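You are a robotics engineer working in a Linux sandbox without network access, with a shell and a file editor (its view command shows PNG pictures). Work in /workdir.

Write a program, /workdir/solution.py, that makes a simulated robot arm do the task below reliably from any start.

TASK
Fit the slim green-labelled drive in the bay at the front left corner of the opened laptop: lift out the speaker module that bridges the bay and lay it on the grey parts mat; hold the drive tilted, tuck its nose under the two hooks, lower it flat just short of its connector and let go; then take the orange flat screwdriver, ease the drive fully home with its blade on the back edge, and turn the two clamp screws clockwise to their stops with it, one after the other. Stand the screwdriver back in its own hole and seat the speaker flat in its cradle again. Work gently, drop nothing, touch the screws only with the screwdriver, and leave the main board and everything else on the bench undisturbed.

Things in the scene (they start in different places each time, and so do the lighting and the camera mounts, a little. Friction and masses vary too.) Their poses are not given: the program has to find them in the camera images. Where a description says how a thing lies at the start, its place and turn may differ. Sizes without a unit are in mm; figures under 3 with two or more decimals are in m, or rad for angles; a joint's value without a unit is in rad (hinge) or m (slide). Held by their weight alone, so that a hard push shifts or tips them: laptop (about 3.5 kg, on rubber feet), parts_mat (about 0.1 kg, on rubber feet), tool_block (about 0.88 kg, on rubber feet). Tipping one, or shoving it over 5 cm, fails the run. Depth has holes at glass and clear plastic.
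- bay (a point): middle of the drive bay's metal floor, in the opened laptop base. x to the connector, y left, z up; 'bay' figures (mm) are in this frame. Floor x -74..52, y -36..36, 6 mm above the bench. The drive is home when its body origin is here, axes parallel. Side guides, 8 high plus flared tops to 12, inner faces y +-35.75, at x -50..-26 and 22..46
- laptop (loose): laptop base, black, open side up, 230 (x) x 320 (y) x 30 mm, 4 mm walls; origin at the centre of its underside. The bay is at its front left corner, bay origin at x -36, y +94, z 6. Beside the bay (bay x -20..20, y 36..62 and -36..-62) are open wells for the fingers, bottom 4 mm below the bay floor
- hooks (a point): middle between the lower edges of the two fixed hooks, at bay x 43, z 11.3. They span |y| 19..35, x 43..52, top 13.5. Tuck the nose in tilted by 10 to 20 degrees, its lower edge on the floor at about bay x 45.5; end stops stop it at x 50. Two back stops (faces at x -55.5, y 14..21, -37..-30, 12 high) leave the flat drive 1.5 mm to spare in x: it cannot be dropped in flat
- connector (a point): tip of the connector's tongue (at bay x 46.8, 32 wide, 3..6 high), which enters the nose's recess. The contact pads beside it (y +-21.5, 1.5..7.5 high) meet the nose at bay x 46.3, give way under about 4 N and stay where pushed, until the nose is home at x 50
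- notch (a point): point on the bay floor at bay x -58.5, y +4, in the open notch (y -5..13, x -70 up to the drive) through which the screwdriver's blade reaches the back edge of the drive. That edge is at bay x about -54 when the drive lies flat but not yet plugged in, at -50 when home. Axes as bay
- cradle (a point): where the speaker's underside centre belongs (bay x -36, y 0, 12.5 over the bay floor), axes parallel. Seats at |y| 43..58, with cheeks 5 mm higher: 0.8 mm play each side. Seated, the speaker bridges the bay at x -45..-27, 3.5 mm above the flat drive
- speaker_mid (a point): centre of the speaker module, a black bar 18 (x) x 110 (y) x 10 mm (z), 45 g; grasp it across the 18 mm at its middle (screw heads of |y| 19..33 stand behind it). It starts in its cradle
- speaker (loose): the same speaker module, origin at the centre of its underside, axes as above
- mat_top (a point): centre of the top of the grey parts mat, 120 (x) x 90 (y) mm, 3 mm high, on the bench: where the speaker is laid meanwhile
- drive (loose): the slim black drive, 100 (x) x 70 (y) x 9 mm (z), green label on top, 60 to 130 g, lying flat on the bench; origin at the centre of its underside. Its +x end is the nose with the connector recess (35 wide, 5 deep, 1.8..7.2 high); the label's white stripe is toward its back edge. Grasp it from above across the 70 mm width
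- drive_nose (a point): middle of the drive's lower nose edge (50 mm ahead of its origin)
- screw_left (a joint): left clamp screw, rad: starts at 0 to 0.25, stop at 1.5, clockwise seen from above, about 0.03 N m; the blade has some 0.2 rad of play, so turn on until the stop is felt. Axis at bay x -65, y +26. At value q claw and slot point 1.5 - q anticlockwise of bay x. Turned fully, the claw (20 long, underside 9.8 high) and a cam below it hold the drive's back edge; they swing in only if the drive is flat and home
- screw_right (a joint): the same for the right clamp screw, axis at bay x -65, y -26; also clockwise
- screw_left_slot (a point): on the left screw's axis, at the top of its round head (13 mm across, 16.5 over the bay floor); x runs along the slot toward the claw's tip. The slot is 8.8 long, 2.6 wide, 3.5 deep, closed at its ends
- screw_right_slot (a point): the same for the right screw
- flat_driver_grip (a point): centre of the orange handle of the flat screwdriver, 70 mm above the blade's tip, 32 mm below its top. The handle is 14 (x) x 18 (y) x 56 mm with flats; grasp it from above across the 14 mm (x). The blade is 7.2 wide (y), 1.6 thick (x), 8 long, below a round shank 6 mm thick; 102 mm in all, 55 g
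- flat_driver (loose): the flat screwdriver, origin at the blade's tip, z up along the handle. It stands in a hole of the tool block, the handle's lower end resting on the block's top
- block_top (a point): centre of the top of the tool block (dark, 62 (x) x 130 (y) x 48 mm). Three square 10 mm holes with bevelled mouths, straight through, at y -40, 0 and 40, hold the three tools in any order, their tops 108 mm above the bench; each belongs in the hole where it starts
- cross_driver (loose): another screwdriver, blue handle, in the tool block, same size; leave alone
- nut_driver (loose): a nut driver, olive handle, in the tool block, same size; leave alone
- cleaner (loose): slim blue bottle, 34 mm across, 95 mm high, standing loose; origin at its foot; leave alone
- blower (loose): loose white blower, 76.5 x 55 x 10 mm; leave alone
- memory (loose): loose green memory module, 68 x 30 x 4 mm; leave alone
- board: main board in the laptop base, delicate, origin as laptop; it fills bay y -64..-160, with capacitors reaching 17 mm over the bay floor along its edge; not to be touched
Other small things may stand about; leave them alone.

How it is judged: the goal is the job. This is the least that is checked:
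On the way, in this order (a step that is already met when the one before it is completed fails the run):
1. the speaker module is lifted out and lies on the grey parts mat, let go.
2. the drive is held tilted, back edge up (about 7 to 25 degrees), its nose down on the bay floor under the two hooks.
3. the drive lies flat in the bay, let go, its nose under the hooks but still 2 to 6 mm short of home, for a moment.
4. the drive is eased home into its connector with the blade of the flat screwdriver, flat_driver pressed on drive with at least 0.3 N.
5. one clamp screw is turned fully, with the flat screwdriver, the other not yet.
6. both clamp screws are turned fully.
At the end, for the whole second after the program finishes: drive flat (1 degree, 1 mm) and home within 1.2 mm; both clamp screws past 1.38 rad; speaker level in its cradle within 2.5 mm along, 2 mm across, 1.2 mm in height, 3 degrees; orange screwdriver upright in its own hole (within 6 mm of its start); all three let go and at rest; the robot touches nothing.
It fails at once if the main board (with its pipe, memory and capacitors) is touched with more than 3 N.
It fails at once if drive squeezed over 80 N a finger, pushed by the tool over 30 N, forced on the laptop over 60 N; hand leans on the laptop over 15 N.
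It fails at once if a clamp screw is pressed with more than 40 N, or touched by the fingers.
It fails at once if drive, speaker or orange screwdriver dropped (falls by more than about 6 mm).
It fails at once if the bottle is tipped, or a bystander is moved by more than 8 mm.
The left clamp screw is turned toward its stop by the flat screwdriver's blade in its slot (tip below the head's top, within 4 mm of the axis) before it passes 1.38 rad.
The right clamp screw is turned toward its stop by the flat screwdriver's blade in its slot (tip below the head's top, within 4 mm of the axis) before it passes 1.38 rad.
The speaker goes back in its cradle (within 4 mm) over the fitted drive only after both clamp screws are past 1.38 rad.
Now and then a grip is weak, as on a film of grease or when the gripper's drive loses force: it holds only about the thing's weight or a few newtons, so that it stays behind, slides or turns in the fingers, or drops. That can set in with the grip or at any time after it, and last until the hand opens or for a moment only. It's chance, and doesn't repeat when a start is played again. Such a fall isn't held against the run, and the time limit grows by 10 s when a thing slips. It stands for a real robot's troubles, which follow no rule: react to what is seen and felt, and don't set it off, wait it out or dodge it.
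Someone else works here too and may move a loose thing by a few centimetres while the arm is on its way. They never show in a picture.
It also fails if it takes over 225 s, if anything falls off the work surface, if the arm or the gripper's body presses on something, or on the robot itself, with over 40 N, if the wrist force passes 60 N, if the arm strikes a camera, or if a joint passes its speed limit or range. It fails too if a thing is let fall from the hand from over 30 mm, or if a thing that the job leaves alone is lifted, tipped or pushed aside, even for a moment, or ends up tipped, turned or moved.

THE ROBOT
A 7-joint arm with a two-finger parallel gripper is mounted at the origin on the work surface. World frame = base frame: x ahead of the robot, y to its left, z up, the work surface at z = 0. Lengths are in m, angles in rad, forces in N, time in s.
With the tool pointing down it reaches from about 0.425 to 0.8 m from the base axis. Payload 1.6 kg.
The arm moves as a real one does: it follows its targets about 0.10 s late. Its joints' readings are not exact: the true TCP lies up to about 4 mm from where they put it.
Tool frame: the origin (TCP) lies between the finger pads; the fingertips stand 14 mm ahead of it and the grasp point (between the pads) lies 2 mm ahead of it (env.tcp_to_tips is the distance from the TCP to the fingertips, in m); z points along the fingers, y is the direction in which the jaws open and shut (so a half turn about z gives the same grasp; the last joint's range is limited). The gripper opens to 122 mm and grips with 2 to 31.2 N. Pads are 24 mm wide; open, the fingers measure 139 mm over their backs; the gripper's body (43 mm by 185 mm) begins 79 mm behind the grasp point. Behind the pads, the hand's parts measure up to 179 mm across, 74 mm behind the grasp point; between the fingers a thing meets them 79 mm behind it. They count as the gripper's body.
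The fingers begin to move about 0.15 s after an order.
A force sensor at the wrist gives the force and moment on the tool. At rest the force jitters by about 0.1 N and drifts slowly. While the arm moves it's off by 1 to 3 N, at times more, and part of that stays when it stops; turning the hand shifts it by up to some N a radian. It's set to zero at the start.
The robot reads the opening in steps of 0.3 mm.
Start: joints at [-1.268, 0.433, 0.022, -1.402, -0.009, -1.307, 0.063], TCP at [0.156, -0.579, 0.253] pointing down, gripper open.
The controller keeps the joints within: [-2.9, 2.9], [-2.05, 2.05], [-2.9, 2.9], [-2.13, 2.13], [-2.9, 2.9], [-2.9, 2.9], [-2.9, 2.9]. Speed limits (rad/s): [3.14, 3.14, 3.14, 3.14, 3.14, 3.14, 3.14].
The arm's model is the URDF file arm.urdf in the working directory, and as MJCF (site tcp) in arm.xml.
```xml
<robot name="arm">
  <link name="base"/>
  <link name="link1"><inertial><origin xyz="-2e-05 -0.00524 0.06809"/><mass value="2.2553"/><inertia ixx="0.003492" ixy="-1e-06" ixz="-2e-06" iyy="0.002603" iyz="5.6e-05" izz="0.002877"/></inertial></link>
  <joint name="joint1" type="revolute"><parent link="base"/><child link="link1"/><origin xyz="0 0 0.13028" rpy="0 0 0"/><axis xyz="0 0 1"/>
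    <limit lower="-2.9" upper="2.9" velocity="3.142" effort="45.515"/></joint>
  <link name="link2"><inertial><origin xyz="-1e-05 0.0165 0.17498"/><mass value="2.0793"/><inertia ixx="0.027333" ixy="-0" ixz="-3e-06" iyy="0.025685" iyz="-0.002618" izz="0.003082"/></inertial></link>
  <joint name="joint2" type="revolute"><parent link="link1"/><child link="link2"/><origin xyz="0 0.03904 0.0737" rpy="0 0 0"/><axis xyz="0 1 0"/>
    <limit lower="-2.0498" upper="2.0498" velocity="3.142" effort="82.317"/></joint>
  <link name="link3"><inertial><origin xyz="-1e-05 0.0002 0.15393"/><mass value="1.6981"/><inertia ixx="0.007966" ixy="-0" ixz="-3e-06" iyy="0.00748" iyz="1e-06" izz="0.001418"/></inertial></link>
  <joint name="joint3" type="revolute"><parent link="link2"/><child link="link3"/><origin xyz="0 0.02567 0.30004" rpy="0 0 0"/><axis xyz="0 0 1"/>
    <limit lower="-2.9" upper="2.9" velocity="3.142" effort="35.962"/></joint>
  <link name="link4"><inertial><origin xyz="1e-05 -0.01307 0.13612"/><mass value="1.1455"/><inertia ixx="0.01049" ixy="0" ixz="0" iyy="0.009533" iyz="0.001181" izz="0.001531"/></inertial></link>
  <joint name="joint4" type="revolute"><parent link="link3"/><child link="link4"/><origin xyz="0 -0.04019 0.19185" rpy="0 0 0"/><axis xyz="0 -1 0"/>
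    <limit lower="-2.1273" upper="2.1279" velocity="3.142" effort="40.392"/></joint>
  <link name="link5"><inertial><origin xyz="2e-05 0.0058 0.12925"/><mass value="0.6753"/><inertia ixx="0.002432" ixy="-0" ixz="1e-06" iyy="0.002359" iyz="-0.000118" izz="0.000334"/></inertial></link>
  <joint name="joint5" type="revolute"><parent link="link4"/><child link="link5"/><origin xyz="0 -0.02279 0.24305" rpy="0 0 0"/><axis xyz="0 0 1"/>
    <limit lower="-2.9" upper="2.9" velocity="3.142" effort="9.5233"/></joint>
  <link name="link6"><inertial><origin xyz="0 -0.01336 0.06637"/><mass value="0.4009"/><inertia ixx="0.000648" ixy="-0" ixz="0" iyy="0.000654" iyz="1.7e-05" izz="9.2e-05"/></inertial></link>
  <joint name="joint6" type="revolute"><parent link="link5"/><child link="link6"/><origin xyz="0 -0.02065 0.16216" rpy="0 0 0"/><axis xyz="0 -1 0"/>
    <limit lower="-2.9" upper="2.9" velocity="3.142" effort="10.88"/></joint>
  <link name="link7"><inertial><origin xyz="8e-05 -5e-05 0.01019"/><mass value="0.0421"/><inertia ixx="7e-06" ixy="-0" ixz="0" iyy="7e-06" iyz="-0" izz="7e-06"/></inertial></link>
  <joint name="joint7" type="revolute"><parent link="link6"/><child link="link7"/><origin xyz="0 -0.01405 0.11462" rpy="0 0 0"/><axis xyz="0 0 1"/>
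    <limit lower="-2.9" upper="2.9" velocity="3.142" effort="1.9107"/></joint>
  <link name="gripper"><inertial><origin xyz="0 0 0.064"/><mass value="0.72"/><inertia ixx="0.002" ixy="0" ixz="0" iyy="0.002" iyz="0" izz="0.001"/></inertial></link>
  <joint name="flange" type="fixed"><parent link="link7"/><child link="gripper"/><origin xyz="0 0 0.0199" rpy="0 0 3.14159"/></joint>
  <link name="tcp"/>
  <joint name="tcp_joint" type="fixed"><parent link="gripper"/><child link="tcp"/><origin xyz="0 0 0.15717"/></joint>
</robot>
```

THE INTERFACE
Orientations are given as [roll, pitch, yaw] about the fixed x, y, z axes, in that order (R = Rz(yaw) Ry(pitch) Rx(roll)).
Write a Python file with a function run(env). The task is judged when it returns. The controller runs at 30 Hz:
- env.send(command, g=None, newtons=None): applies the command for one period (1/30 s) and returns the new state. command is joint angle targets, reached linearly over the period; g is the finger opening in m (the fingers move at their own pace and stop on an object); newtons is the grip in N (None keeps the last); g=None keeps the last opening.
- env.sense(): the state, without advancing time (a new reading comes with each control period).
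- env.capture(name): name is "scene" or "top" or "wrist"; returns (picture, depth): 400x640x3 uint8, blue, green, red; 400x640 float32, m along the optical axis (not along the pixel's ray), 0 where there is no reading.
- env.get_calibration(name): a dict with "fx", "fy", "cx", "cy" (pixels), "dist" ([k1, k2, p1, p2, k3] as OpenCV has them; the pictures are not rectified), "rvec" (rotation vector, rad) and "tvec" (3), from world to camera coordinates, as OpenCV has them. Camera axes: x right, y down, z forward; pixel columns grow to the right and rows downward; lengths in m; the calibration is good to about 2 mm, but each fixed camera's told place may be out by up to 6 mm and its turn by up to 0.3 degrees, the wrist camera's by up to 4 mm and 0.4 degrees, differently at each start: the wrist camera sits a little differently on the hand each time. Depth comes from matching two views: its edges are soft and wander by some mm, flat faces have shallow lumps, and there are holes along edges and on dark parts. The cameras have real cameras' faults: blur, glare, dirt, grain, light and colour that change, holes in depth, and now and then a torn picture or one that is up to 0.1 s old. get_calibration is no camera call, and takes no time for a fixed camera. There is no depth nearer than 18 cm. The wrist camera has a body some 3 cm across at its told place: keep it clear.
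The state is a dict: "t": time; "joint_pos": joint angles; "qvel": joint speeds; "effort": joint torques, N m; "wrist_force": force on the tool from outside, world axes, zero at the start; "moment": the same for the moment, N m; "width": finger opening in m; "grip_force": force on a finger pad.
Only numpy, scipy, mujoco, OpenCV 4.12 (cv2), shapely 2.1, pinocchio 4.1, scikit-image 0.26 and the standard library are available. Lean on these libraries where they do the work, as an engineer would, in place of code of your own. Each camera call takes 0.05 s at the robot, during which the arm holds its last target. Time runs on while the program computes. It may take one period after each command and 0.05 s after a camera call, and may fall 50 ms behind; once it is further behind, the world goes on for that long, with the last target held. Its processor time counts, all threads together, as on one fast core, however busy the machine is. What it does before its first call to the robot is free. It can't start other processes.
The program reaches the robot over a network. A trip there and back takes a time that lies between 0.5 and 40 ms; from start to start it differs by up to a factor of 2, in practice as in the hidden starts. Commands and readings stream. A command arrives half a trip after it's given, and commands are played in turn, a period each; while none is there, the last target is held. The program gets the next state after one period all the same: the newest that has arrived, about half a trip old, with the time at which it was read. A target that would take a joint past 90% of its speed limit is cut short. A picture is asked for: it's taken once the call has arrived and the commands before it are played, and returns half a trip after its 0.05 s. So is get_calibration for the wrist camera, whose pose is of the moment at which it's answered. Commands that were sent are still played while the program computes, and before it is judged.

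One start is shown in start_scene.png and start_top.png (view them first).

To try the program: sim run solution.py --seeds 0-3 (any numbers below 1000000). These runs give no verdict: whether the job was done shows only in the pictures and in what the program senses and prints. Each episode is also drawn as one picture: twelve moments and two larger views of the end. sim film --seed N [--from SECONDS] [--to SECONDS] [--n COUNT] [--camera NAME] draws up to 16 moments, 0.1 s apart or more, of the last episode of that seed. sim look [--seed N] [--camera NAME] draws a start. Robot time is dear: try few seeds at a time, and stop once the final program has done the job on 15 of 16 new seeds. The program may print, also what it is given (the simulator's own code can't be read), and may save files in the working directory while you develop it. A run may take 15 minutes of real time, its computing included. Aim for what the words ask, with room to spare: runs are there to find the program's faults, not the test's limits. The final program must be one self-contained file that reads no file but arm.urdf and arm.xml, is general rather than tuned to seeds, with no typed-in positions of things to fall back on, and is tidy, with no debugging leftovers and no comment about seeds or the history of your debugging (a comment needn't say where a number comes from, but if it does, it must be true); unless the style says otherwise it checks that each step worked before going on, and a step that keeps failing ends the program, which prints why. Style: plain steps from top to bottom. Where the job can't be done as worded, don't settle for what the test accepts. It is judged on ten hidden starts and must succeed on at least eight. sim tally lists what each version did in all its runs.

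```bash
cd /workdir; ls -la; cat arm.xml; sim --help; nproc; python3 -V
```

View /workdir/start_scene.png

View /workdir/start_top.png

```text
total 856
drwxr-xr-x  3 agent agent   4096 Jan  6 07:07 .
drwxr-xr-x 23 root  root    4096 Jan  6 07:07 ..
-rw-r--r--  1 agent agent   3451 Jan  1  1970 arm.urdf
-rw-r--r--  1 agent agent   2393 Jan  1  1970 arm.xml
drwxr-xr-x  2 agent agent   4096 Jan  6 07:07 pics
-rw-r--r--  1 agent agent 531317 Jan  1  1970 start_scene.png
-rw-r--r--  1 agent agent 320676 Jan  1  1970 start_top.png
<mujoco model="arm">
  <compiler angle="radian" eulerseq="XYZ"/>
  <worldbody>
    <body name="link1" pos="0 0 0.13028" euler="0 0 0">
      <joint name="joint1" axis="0 0 1" range="-2.9 2.9" armature="0.234"/>
      <inertial pos="-2e-05 -0.00524 0.06809" mass="2.2553" fullinertia="0.003492 0.002603 0.002877 -1e-06 -2e-06 5.6e-05"/>
      <body name="link2" pos="0 0.03904 0.0737" euler="0 0 0">
        <joint name="joint2" axis="0 1 0" range="-2.0498 2.0498" armature="0.406"/>
        <inertial pos="-1e-05 0.0165 0.17498" mass="2.0793" fullinertia="0.027333 0.025685 0.003082 -0 -3e-06 -0.002618"/>
        <body name="link3" pos="0 0.02567 0.30004" euler="0 0 0">
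          <joint name="joint3" axis="0 0 1" range="-2.9 2.9" armature="0.0949"/>
          <inertial pos="-1e-05 0.0002 0.15393" mass="1.6981" fullinertia="0.007966 0.00748 0.001418 -0 -3e-06 1e-06"/>
          <body name="link4" pos="0 -0.04019 0.19185" euler="0 0 0">
            <joint name="joint4" axis="0 -1 0" range="-2.1273 2.1279" armature="0.101"/>
            <inertial pos="1e-05 -0.01307 0.13612" mass="1.1455" fullinertia="0.01049 0.009533 0.001531 0 0 0.001181"/>
            <body name="link5" pos="0 -0.02279 0.24305" euler="0 0 0">
              <joint name="joint5" axis="0 0 1" range="-2.9 2.9" armature="0.0191"/>
              <inertial pos="2e-05 0.0058 0.12925" mass="0.6753" fullinertia="0.002432 0.002359 0.000334 -0 1e-06 -0.000118"/>
              <body name="link6" pos="0 -0.02065 0.16216" euler="0 0 0">
                <joint name="joint6" axis="0 -1 0" range="-2.9 2.9" armature="0.0193"/>
                <inertial pos="0 -0.01336 0.06637" mass="0.4009" fullinertia="0.000648 0.000654 9.2e-05 -0 0 1.7e-05"/>
                <body name="link7" pos="0 -0.01405 0.11462" euler="0 0 0">
                  <joint name="joint7" axis="0 0 1" range="-2.9 2.9" armature="0.00217"/>
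                  <inertial pos="8e-05 -5e-05 0.01019" mass="0.0421" fullinertia="7e-06 7e-06 7e-06 -0 0 -0"/>
                  <body name="gripper" pos="0 0 0.0199" euler="0 0 3.14159">
                    <inertial pos="0 0 0.064" mass="0.72" diaginertia="0.002 0.002 0.001"/>
                    <site name="tcp" pos="0 0 0.15717"/>
                  </body>
                </body>
              </body>
            </body>
          </body>
        </body>
      </body>
    </body>
  </worldbody>
</mujoco>usage: sim [-h] {run,look,film,tally} ...

positional arguments:
  {run,look,film,tally}

options:
  -h, --help            show this help message and exit
4
Python 3.13.15
```

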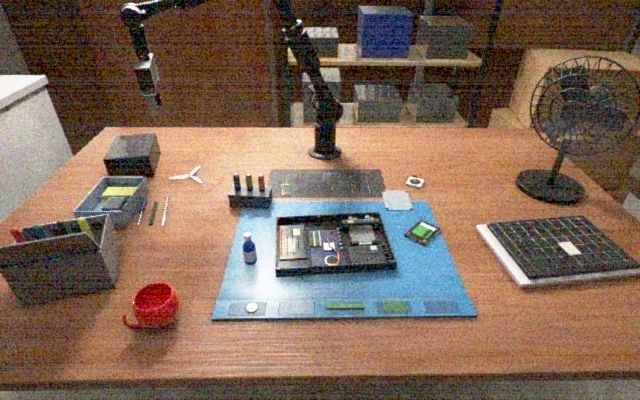

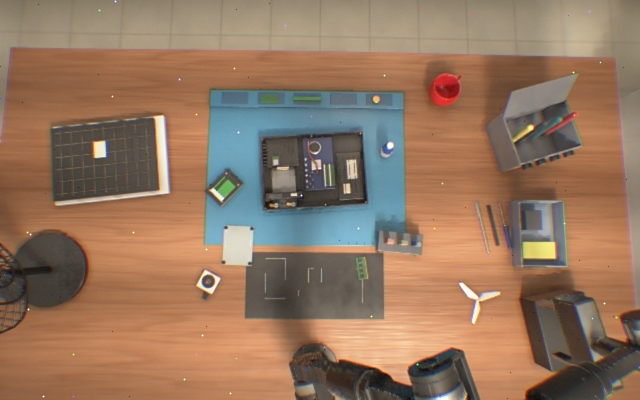

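```bash
cd /workdir; for c in run look film tally; do sim $c --help; done; ls pics; sim tally; for s in 1 2 3; do sim look --seed $s --camera top; done; sim look --seed 1 --camera wrist
```

```text
usage: sim run [-h] [--seeds SEEDS] [--film] program

positional arguments:
  program

options:
  -h, --help     show this help message and exit
  --seeds SEEDS
  --film
usage: sim look [-h] [--seed SEED] [--camera CAMERA]

options:
  -h, --help       show this help message and exit
  --seed SEED
  --camera CAMERA
usage: sim film [-h] [--seed SEED] [--from START] [--to STOP] [--n N]
                [--camera CAMERA]

options:
  -h, --help       show this help message and exit
  --seed SEED
  --from START
  --to STOP
  --n N
  --camera CAMERA
usage: sim tally [-h] [program]

positional arguments:
  program

options:
  -h, --help  show this help message and exit
no runs yet
picture: /workdir/pics/look_1.png
picture: /workdir/pics/look_2.png
picture: /workdir/pics/look_3.png
picture: /workdir/pics/look_4.png
```

```bash
cd /workdir; python3 -c "
import cv2,numpy as np
im=[cv2.imread(f'pics/look_{i}.png') for i in (1,2,3,4)]
print([i.shape for i in im])
cv2.imwrite('pics/m.png',np.vstack([np.hstack(im[:2]),np.hstack(im[2:])]))"
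```

View /workdir/pics/m.png

```text
[(400, 640, 3), (400, 640, 3), (400, 640, 3), (400, 640, 3)]
```

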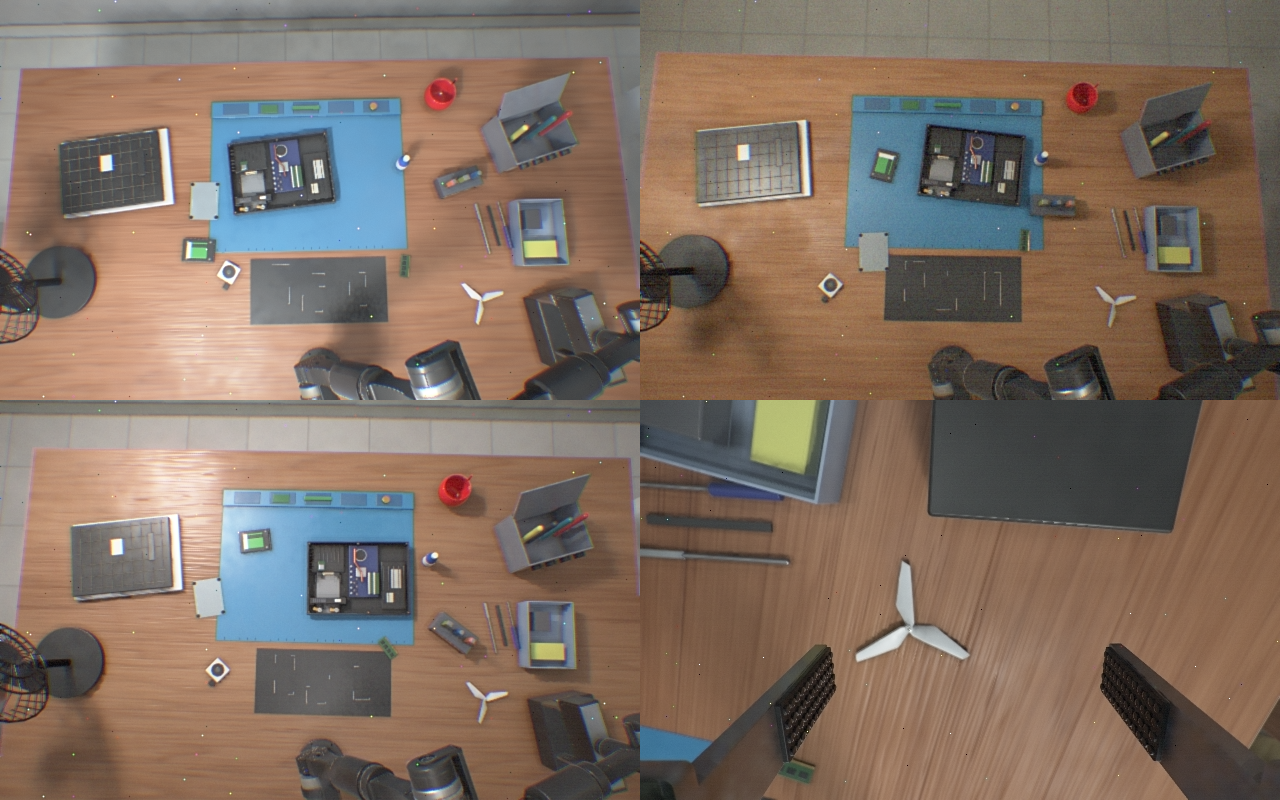

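```bash
cd /workdir; mkdir -p d; cat > probe0.py <<'E'
import numpy as np, cv2, pickle, mujoco, time, os
def run(env):
    s=env.sense(); print(s); print([a for a in dir(env) if not a.startswith('_')], env.tcp_to_tips)
    m=mujoco.MjModel.from_xml_path('arm.xml'); d=mujoco.MjData(m); d.qpos[:]=s['joint_pos']; mujoco.mj_kinematics(m,d)
    T=np.eye(4); T[:3,:3]=d.site_xmat[0].reshape(3,3); T[:3,3]=d.site_xpos[0]; print(T)
    out={}
    for n in ('scene','top','wrist'):
        c=env.get_calibration(n); print(n,c)
        C=np.eye(4); C[:3,:3]=cv2.Rodrigues(np.array(c['rvec']))[0]; C[:3,3]=c['tvec']; C=np.linalg.inv(C)
        print(C.round(4))
        if n=='wrist': print((np.linalg.inv(T)@C).round(4))
        out[n]=(c,[env.capture(n) for _ in range(3)])
    print(env.sense()['t'], os.getcwd())
    pickle.dump(out,open('d/p0_%d.pkl'%(time.time()*1000%1e8),'wb'))
E
sim run probe0.py --seeds 0-1; ls d pics
```

```text
seed 0: ran (1.78 s)
  peaks (forces smoothed over 0.04 s; joint_speed as a share of its limit): {'wrist_N': 1.2, 'joint_speed': 0.01}
  printed:
    {'t': 0.0, 'joint_pos': array([-1.26895291,  0.44240168,  0.02597963, -1.40277146, -0.0036023 ,
           -1.30376506,  0.06479689]), 'qvel': array([ 0.00137536, -0.00972527, -0.00148987,  0.00047744,  0.00226138,
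            0.00130195, -0.00156075]), 'effort': array([-1.71453004e-01, -1.73684620e+01, -9.25038038e-01,  1.01571704e+01,
           -3.80797486e-01, -2.20258557e-01,  9.23701719e-03]), 'wrist_force': array([0., 0., 0.]), 'moment': array([-0.00229176, -0.0014824 , -0.00344717]), 'grip_force': 0.0, 'width': 0.121801}
    ['PlanningError', 'capture', 'get_calibration', 'send', 'sense', 'tcp_to_tips'] 0.014
    [[ 0.25857955 -0.96597734  0.00493964  0.1591144 ]
     [-0.96595939 -0.2585273   0.00927869 -0.57958718]
     [-0.00768597 -0.00717077 -0.99994475  0.24614121]
     [ 0.          0.          0.          1.        ]]
    scene {'fx': 387.76, 'fy': 387.22, 'cx': 327.84, 'cy': 204.24, 'dist': array([0., 0., 0., 0., 0.]), 'rvec': array([ 1.64109456,  1.62934674, -0.84908807]), 'tvec': array([ 7.71064169e-04, -2.17904962e-01,  1.60866356e+00])}
    [[ 1.0600e-02  5.6750e-01 -8.2330e-01  1.4481e+00]
     [ 9.9990e-01 -7.0000e-04  1.2400e-02 -2.0900e-02]
     [ 6.5000e-03 -8.2340e-01 -5.6750e-01  7.3350e-01]
     [ 0.0000e+00  0.0000e+00  0.0000e+00  1.0000e+00]]
    top {'fx': 392.82, 'fy': 392.22, 'cx': 321.86, 'cy': 203.25, 'dist': array([-0.05363,  0.0599 ,  0.00045,  0.00134, -0.0205 ]), 'rvec': array([ 2.14664166, -2.16216247,  0.14455395]), 'tvec': array([-0.01891266,  0.50276994,  1.15142214])}
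    [[-0.0073 -0.9913  0.1312  0.3472]
     [-1.      0.007  -0.0028 -0.0192]
     [ 0.0019 -0.1313 -0.9913  1.2075]
     [ 0.      0.      0.      1.    ]]
    wrist {'fx': 360.875, 'fy': 360.3916666666667, 'cx': 317.625, 'cy': 200.30833333333334, 'dist': array([-0.05217,  0.05894,  0.00016,  0.00083, -0.01939]), 'rvec': array([-0.40463249,  3.05556259,  0.42899865]), 'tvec': array([0.01103907, 0.54371852, 0.55298566])}
    [[-0.9658 -0.2512 -0.0649  0.1832]
     [-0.2594  0.9282  0.2668 -0.6494]
     [-0.0067  0.2745 -0.9616  0.3825]
     [ 0.      0.      0.      1.    ]]
    [[ 9.000e-04 -9.637e-01 -2.671e-01  7.260e-02]
     [ 1.000e+00  7.000e-04  7.000e-04 -6.200e-03]
     [-4.000e-04 -2.671e-01  9.637e-01 -1.369e-01]
     [ 0.000e+00  0.000e+00  0.000e+00  1.000e+00]]
    0.4833 /workdir
seed 1: ran (1.8 s)
  peaks (forces smoothed over 0.04 s; joint_speed as a share of its limit): {'wrist_N': 1.2, 'joint_speed': 0.01}
  printed:
    {'t': 0.0, 'joint_pos': array([-1.26894692,  0.44240718,  0.02597127, -1.40277742, -0.00360061,
           -1.3037492 ,  0.06478504]), 'qvel': array([ 0.00153238, -0.00932651,  0.0005587 ,  0.00140634,  0.00239616,
            0.00048692, -0.00125313]), 'effort': array([-1.70736594e-01, -1.73631312e+01, -9.22475341e-01,  1.01635161e+01,
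           -3.76048901e-01, -2.18211167e-01,  9.15355163e-03]), 'wrist_force': array([0., 0., 0.]), 'moment': array([ 0.0034017 , -0.00778294,  0.00230266]), 'grip_force': 0.0, 'width': 0.121801}
    ['PlanningError', 'capture', 'get_calibration', 'send', 'sense', 'tcp_to_tips'] 0.014
    [[ 0.25858899 -0.96597481  0.00493933  0.15911475]
     [-0.9659569  -0.25853677  0.00927402 -0.57958908]
     [-0.00768147 -0.00716934 -0.9999448   0.24613581]
     [ 0.          0.          0.          1.        ]]
    scene {'fx': 387.76, 'fy': 387.22, 'cx': 327.84, 'cy': 204.24, 'dist': array([0., 0., 0., 0., 0.]), 'rvec': array([ 1.64435108,  1.58593608, -0.84969279]), 'tvec': array([-0.01807776, -0.2130494 ,  1.59616585])}
    [[ 0.0398  0.5478 -0.8357  1.4513]
     [ 0.9992 -0.0161  0.0371 -0.0445]
     [ 0.0068 -0.8364 -0.548   0.6966]
     [ 0.      0.      0.      1.    ]]
    top {'fx': 392.82, 'fy': 392.22, 'cx': 321.86, 'cy': 203.25, 'dist': array([-0.05363,  0.0599 ,  0.00045,  0.00134, -0.0205 ]), 'rvec': array([ 2.12639507, -2.17046245,  0.14921595]), 'tvec': array([7.54257264e-04, 4.96787217e-01, 1.17144916e+00])}
    [[-2.0300e-02 -9.9010e-01  1.3920e-01  3.2880e-01]
     [-9.9980e-01  2.0500e-02 -4.0000e-04 -8.9000e-03]
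     [-2.4000e-03 -1.3920e-01 -9.9030e-01  1.2292e+00]
     [ 0.0000e+00  0.0000e+00  0.0000e+00  1.0000e+00]]
    wrist {'fx': 360.875, 'fy': 360.3916666666667, 'cx': 317.625, 'cy': 200.30833333333334, 'dist': array([-0.05217,  0.05894,  0.00016,  0.00083, -0.01939]), 'rvec': array([-0.40468848,  3.05561498,  0.42854151]), 'tvec': array([0.01100848, 0.54384796, 0.55297496])}
    [[-0.9657 -0.2512 -0.0649  0.1832]
     [-0.2594  0.9283  0.2665 -0.6494]
     [-0.0067  0.2742 -0.9616  0.3827]
     [ 0.      0.      0.      1.    ]]
    [[ 9.000e-04 -9.637e-01 -2.668e-01  7.260e-02]
     [ 1.000e+00  7.000e-04  7.000e-04 -6.200e-03]
     [-5.000e-04 -2.668e-01  9.637e-01 -1.371e-01]
     [ 0.000e+00  0.000e+00  0.000e+00  1.000e+00]]
    0.5 /workdir
2 run
d:
p0_19307177.pkl
p0_19308026.pkl

pics:
look_1.png
look_2.png
look_3.png
look_4.png
m.png
```

```bash
cd /workdir; cat > v0.py <<'E'
import pickle,glob,cv2,numpy as np
rows=[]
for f in sorted(glob.glob('d/p0_*')):
    o=pickle.load(open(f,'rb')); c,fr=o['top']
    K=np.array([[c['fx'],0,c['cx']],[0,c['fy'],c['cy']],[0,0,1]])
    u,v=np.meshgrid(np.arange(640),np.arange(400))
    n=cv2.undistortPoints(np.dstack([u,v]).astype(np.float32).reshape(-1,1,2),K,c['dist']).reshape(400,640,2)
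    R=cv2.Rodrigues(c['rvec'])[0]
    im,d=fr[0]
    P=(np.dstack([n,np.ones((400,640))])*d[...,None]-c['tvec'])@R
    z=P[...,2]; h=cv2.applyColorMap(np.clip((z+.02)/.08*255,0,255).astype(np.uint8),cv2.COLORMAP_TURBO); h[d==0]=0
    rows.append(np.hstack([cv2.resize(x[80:320,160:500],None,fx=2.5,fy=2.5,interpolation=cv2.INTER_CUBIC) for x in (im,h)]))
cv2.imwrite('pics/m.png',np.vstack(rows))
E
python3 v0.py
```

View /workdir/pics/m.png

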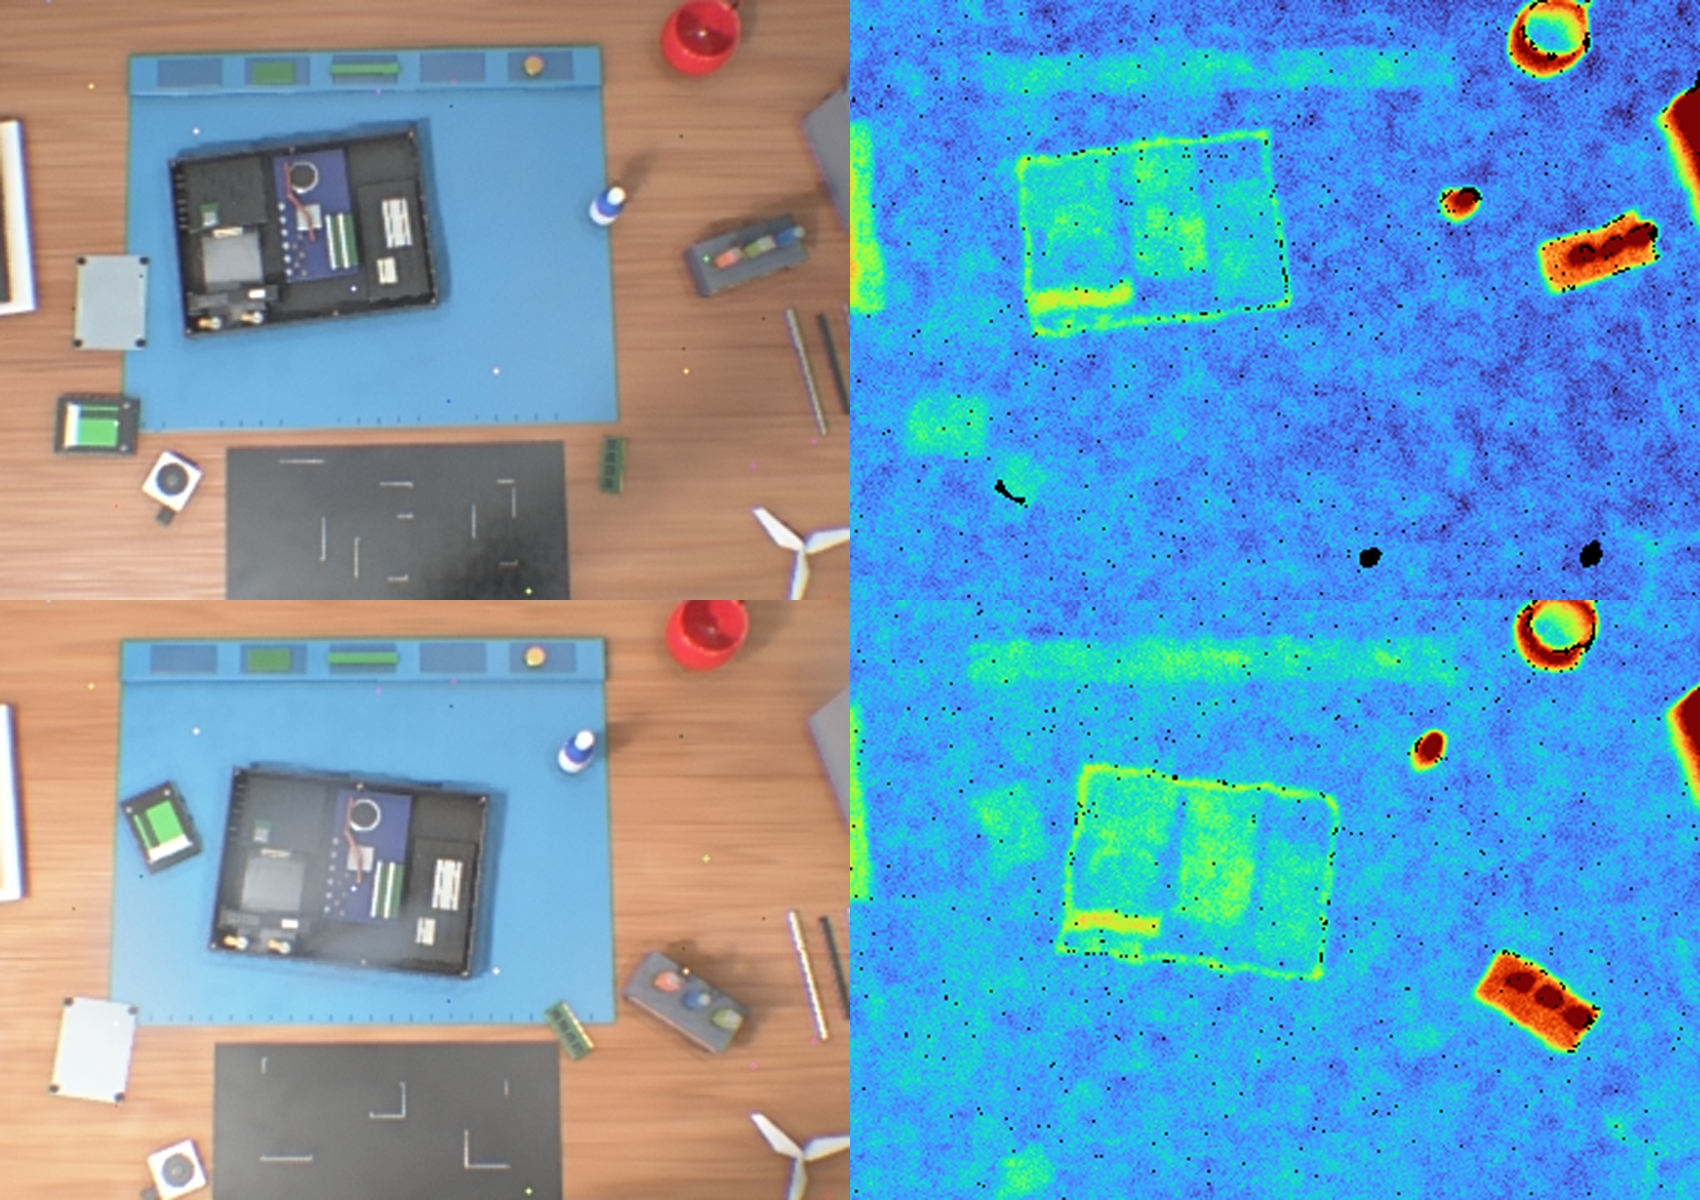

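```bash
cd /workdir; cat > v1.py <<'E'
import pickle,glob,cv2,numpy as np
rows=[]
for f in sorted(glob.glob('d/p0_*')):
    o=pickle.load(open(f,'rb')); c,fr=o['top']
    K=np.array([[c['fx'],0,c['cx']],[0,c['fy'],c['cy']],[0,0,1]])
    def back(u,v,z):
        n=cv2.undistortPoints(np.array([[[u,v]]],float),K,c['dist']).ravel(); R=cv2.Rodrigues(c['rvec'])[0]; o=-R.T@c['tvec']; d=R.T@np.r_[n,1]
        return (o+d*(z-o[2])/d[2]).round(3)
    pts=[[(232,257,.006),(97,424,.009),(112,302,0),(728,256,.1)],[(275,280,.006),(161,226,.009),(93,449,0),(668,380,.1)]][len(rows)]
    rows.append(1); print([back(160+u/2.5,80+v/2.5,z) for u,v,z in pts])
E
python3 v1.py
cat > lib0.py <<'E'
import numpy as np, cv2, pickle, mujoco, time, os
from scipy.spatial.transform import Rotation as Rot
M=mujoco.MjModel.from_xml_path('arm.xml'); D=mujoco.MjData(M)
def fk(q):
    D.qpos[:]=q; mujoco.mj_kinematics(M,D)
    T=np.eye(4); T[:3,:3]=D.site_xmat[0].reshape(3,3); T[:3,3]=D.site_xpos[0]; return T
def ik(T,q,n=4):
    q=q.copy(); J=np.zeros((6,7))
    for _ in range(n):
        C=fk(q); mujoco.mj_comPos(M,D); mujoco.mj_jacSite(M,D,J[:3],J[3:],0)
        e=np.r_[T[:3,3]-C[:3,3],cv2.Rodrigues(T[:3,:3]@C[:3,:3].T)[0].ravel()]
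        A=np.vstack([J,[0,0,1,0,0,0,0]])
        q+=np.linalg.solve(A.T@A+1e-6*np.eye(7),A.T@np.r_[e,-q[2]*.2])
    return q
def down(p,yaw):
    T=np.eye(4); T[:3,:3]=Rot.from_euler('xyz',[np.pi,0,yaw]).as_matrix(); T[:3,3]=p; return T
E
cat > probe1.py <<'E'
exec(open('lib0.py').read())
def run(env):
    s=env.sense(); q=np.array([-1.268, 0.433, 0.022, -1.402, -0.009, -1.307, 0.063]); log=[]; shots=[]
    seed0=env.get_calibration('top')['tvec'][0]<-.01
    bay,drv,mat,tool,ly=(([.595,.195],[.43,.36],[.56,.35],[.6,-.36],.14),([.56,.16],[.63,.29],[.39,.36],[.46,-.29],-.12))[0 if seed0 else 1]
    bay,drv,mat,tool=POS[0 if seed0 else 1]
    def send(q1):
        s=env.send(q1); log.append((q1.copy(),s)); return s
    def go(T,dur):
        nonlocal q
        q1=q.copy(); q1[0]=np.arctan2(T[1,3],T[0,3]); q1[6]=(q1[0]-np.arctan2(T[1,0],T[0,0])+np.pi)%(2*np.pi)-np.pi
        q1=ik(T,q1,30); n=int(dur*30)
        for i in range(1,n+1):
            a=i/n; send(q+(q1-q)*(10*a**3-15*a**4+6*a**5))
        q=q1
        for i in range(24): s=send(q)
        print(np.round((fk(s['joint_pos'])-T)[:3,3]*1e3,2),np.round((s['joint_pos']-q)*1e3,2),s['wrist_force'].round(2),q.round(2))
        shots.append((s,env.get_calibration('wrist'),[env.capture('wrist') for _ in range(2)]))
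    go(down([*tool,.25],np.pi/2*0),2.5)
    go(down([*tool,.16],-np.pi/2),1.5)
    go(down([*bay,.2],ly),2.5)
    go(down([*bay,.1],ly),1.2)
    go(down([bay[0]-.03,bay[1],.06],ly),1.2)
    go(down([bay[0]-.05,bay[1],.08],ly+np.pi/2),1.5)
    go(down([bay[0]-.05,bay[1],.08],ly-np.pi/2),2.5)
    go(down([*drv,.1],0),2)
    go(down([*mat,.1],0),1.5)
    pickle.dump((log,shots),open('d/p1_%d.pkl'%(0 if seed0 else 1),'wb'))
E
```

```text
[array([0.571, 0.209, 0.006]), array([0.363, 0.376, 0.009]), array([0.517, 0.363, 0.   ]), array([ 0.542, -0.39 ,  0.1  ])]
[array([0.543, 0.138, 0.006]), array([0.612, 0.281, 0.009]), array([0.336, 0.36 , 0.   ]), array([ 0.41 , -0.319,  0.1  ])]
```

```bash
cd /workdir; sed -i '1a POS=[([.571,.209],[.363,.376],[.517,.363],[.542,-.39]),([.543,.138],[.612,.281],[.336,.36],[.41,-.319])]' probe1.py; sed -i "s/seed0=env.get_calibration('top')\['tvec'\]\[0\]<-.01/seed0=env.get_calibration('top')['tvec'][0]>-.01/" probe1.py; ls d; python3 -c "
import pickle,glob
for f in sorted(glob.glob('d/p0_*')): print(pickle.load(open(f,'rb'))['top'][0]['tvec'])"
```

```text
p0_19307177.pkl
p0_19308026.pkl
[7.54257264e-04 4.96787217e-01 1.17144916e+00]
[-0.01891266  0.50276994  1.15142214]
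```

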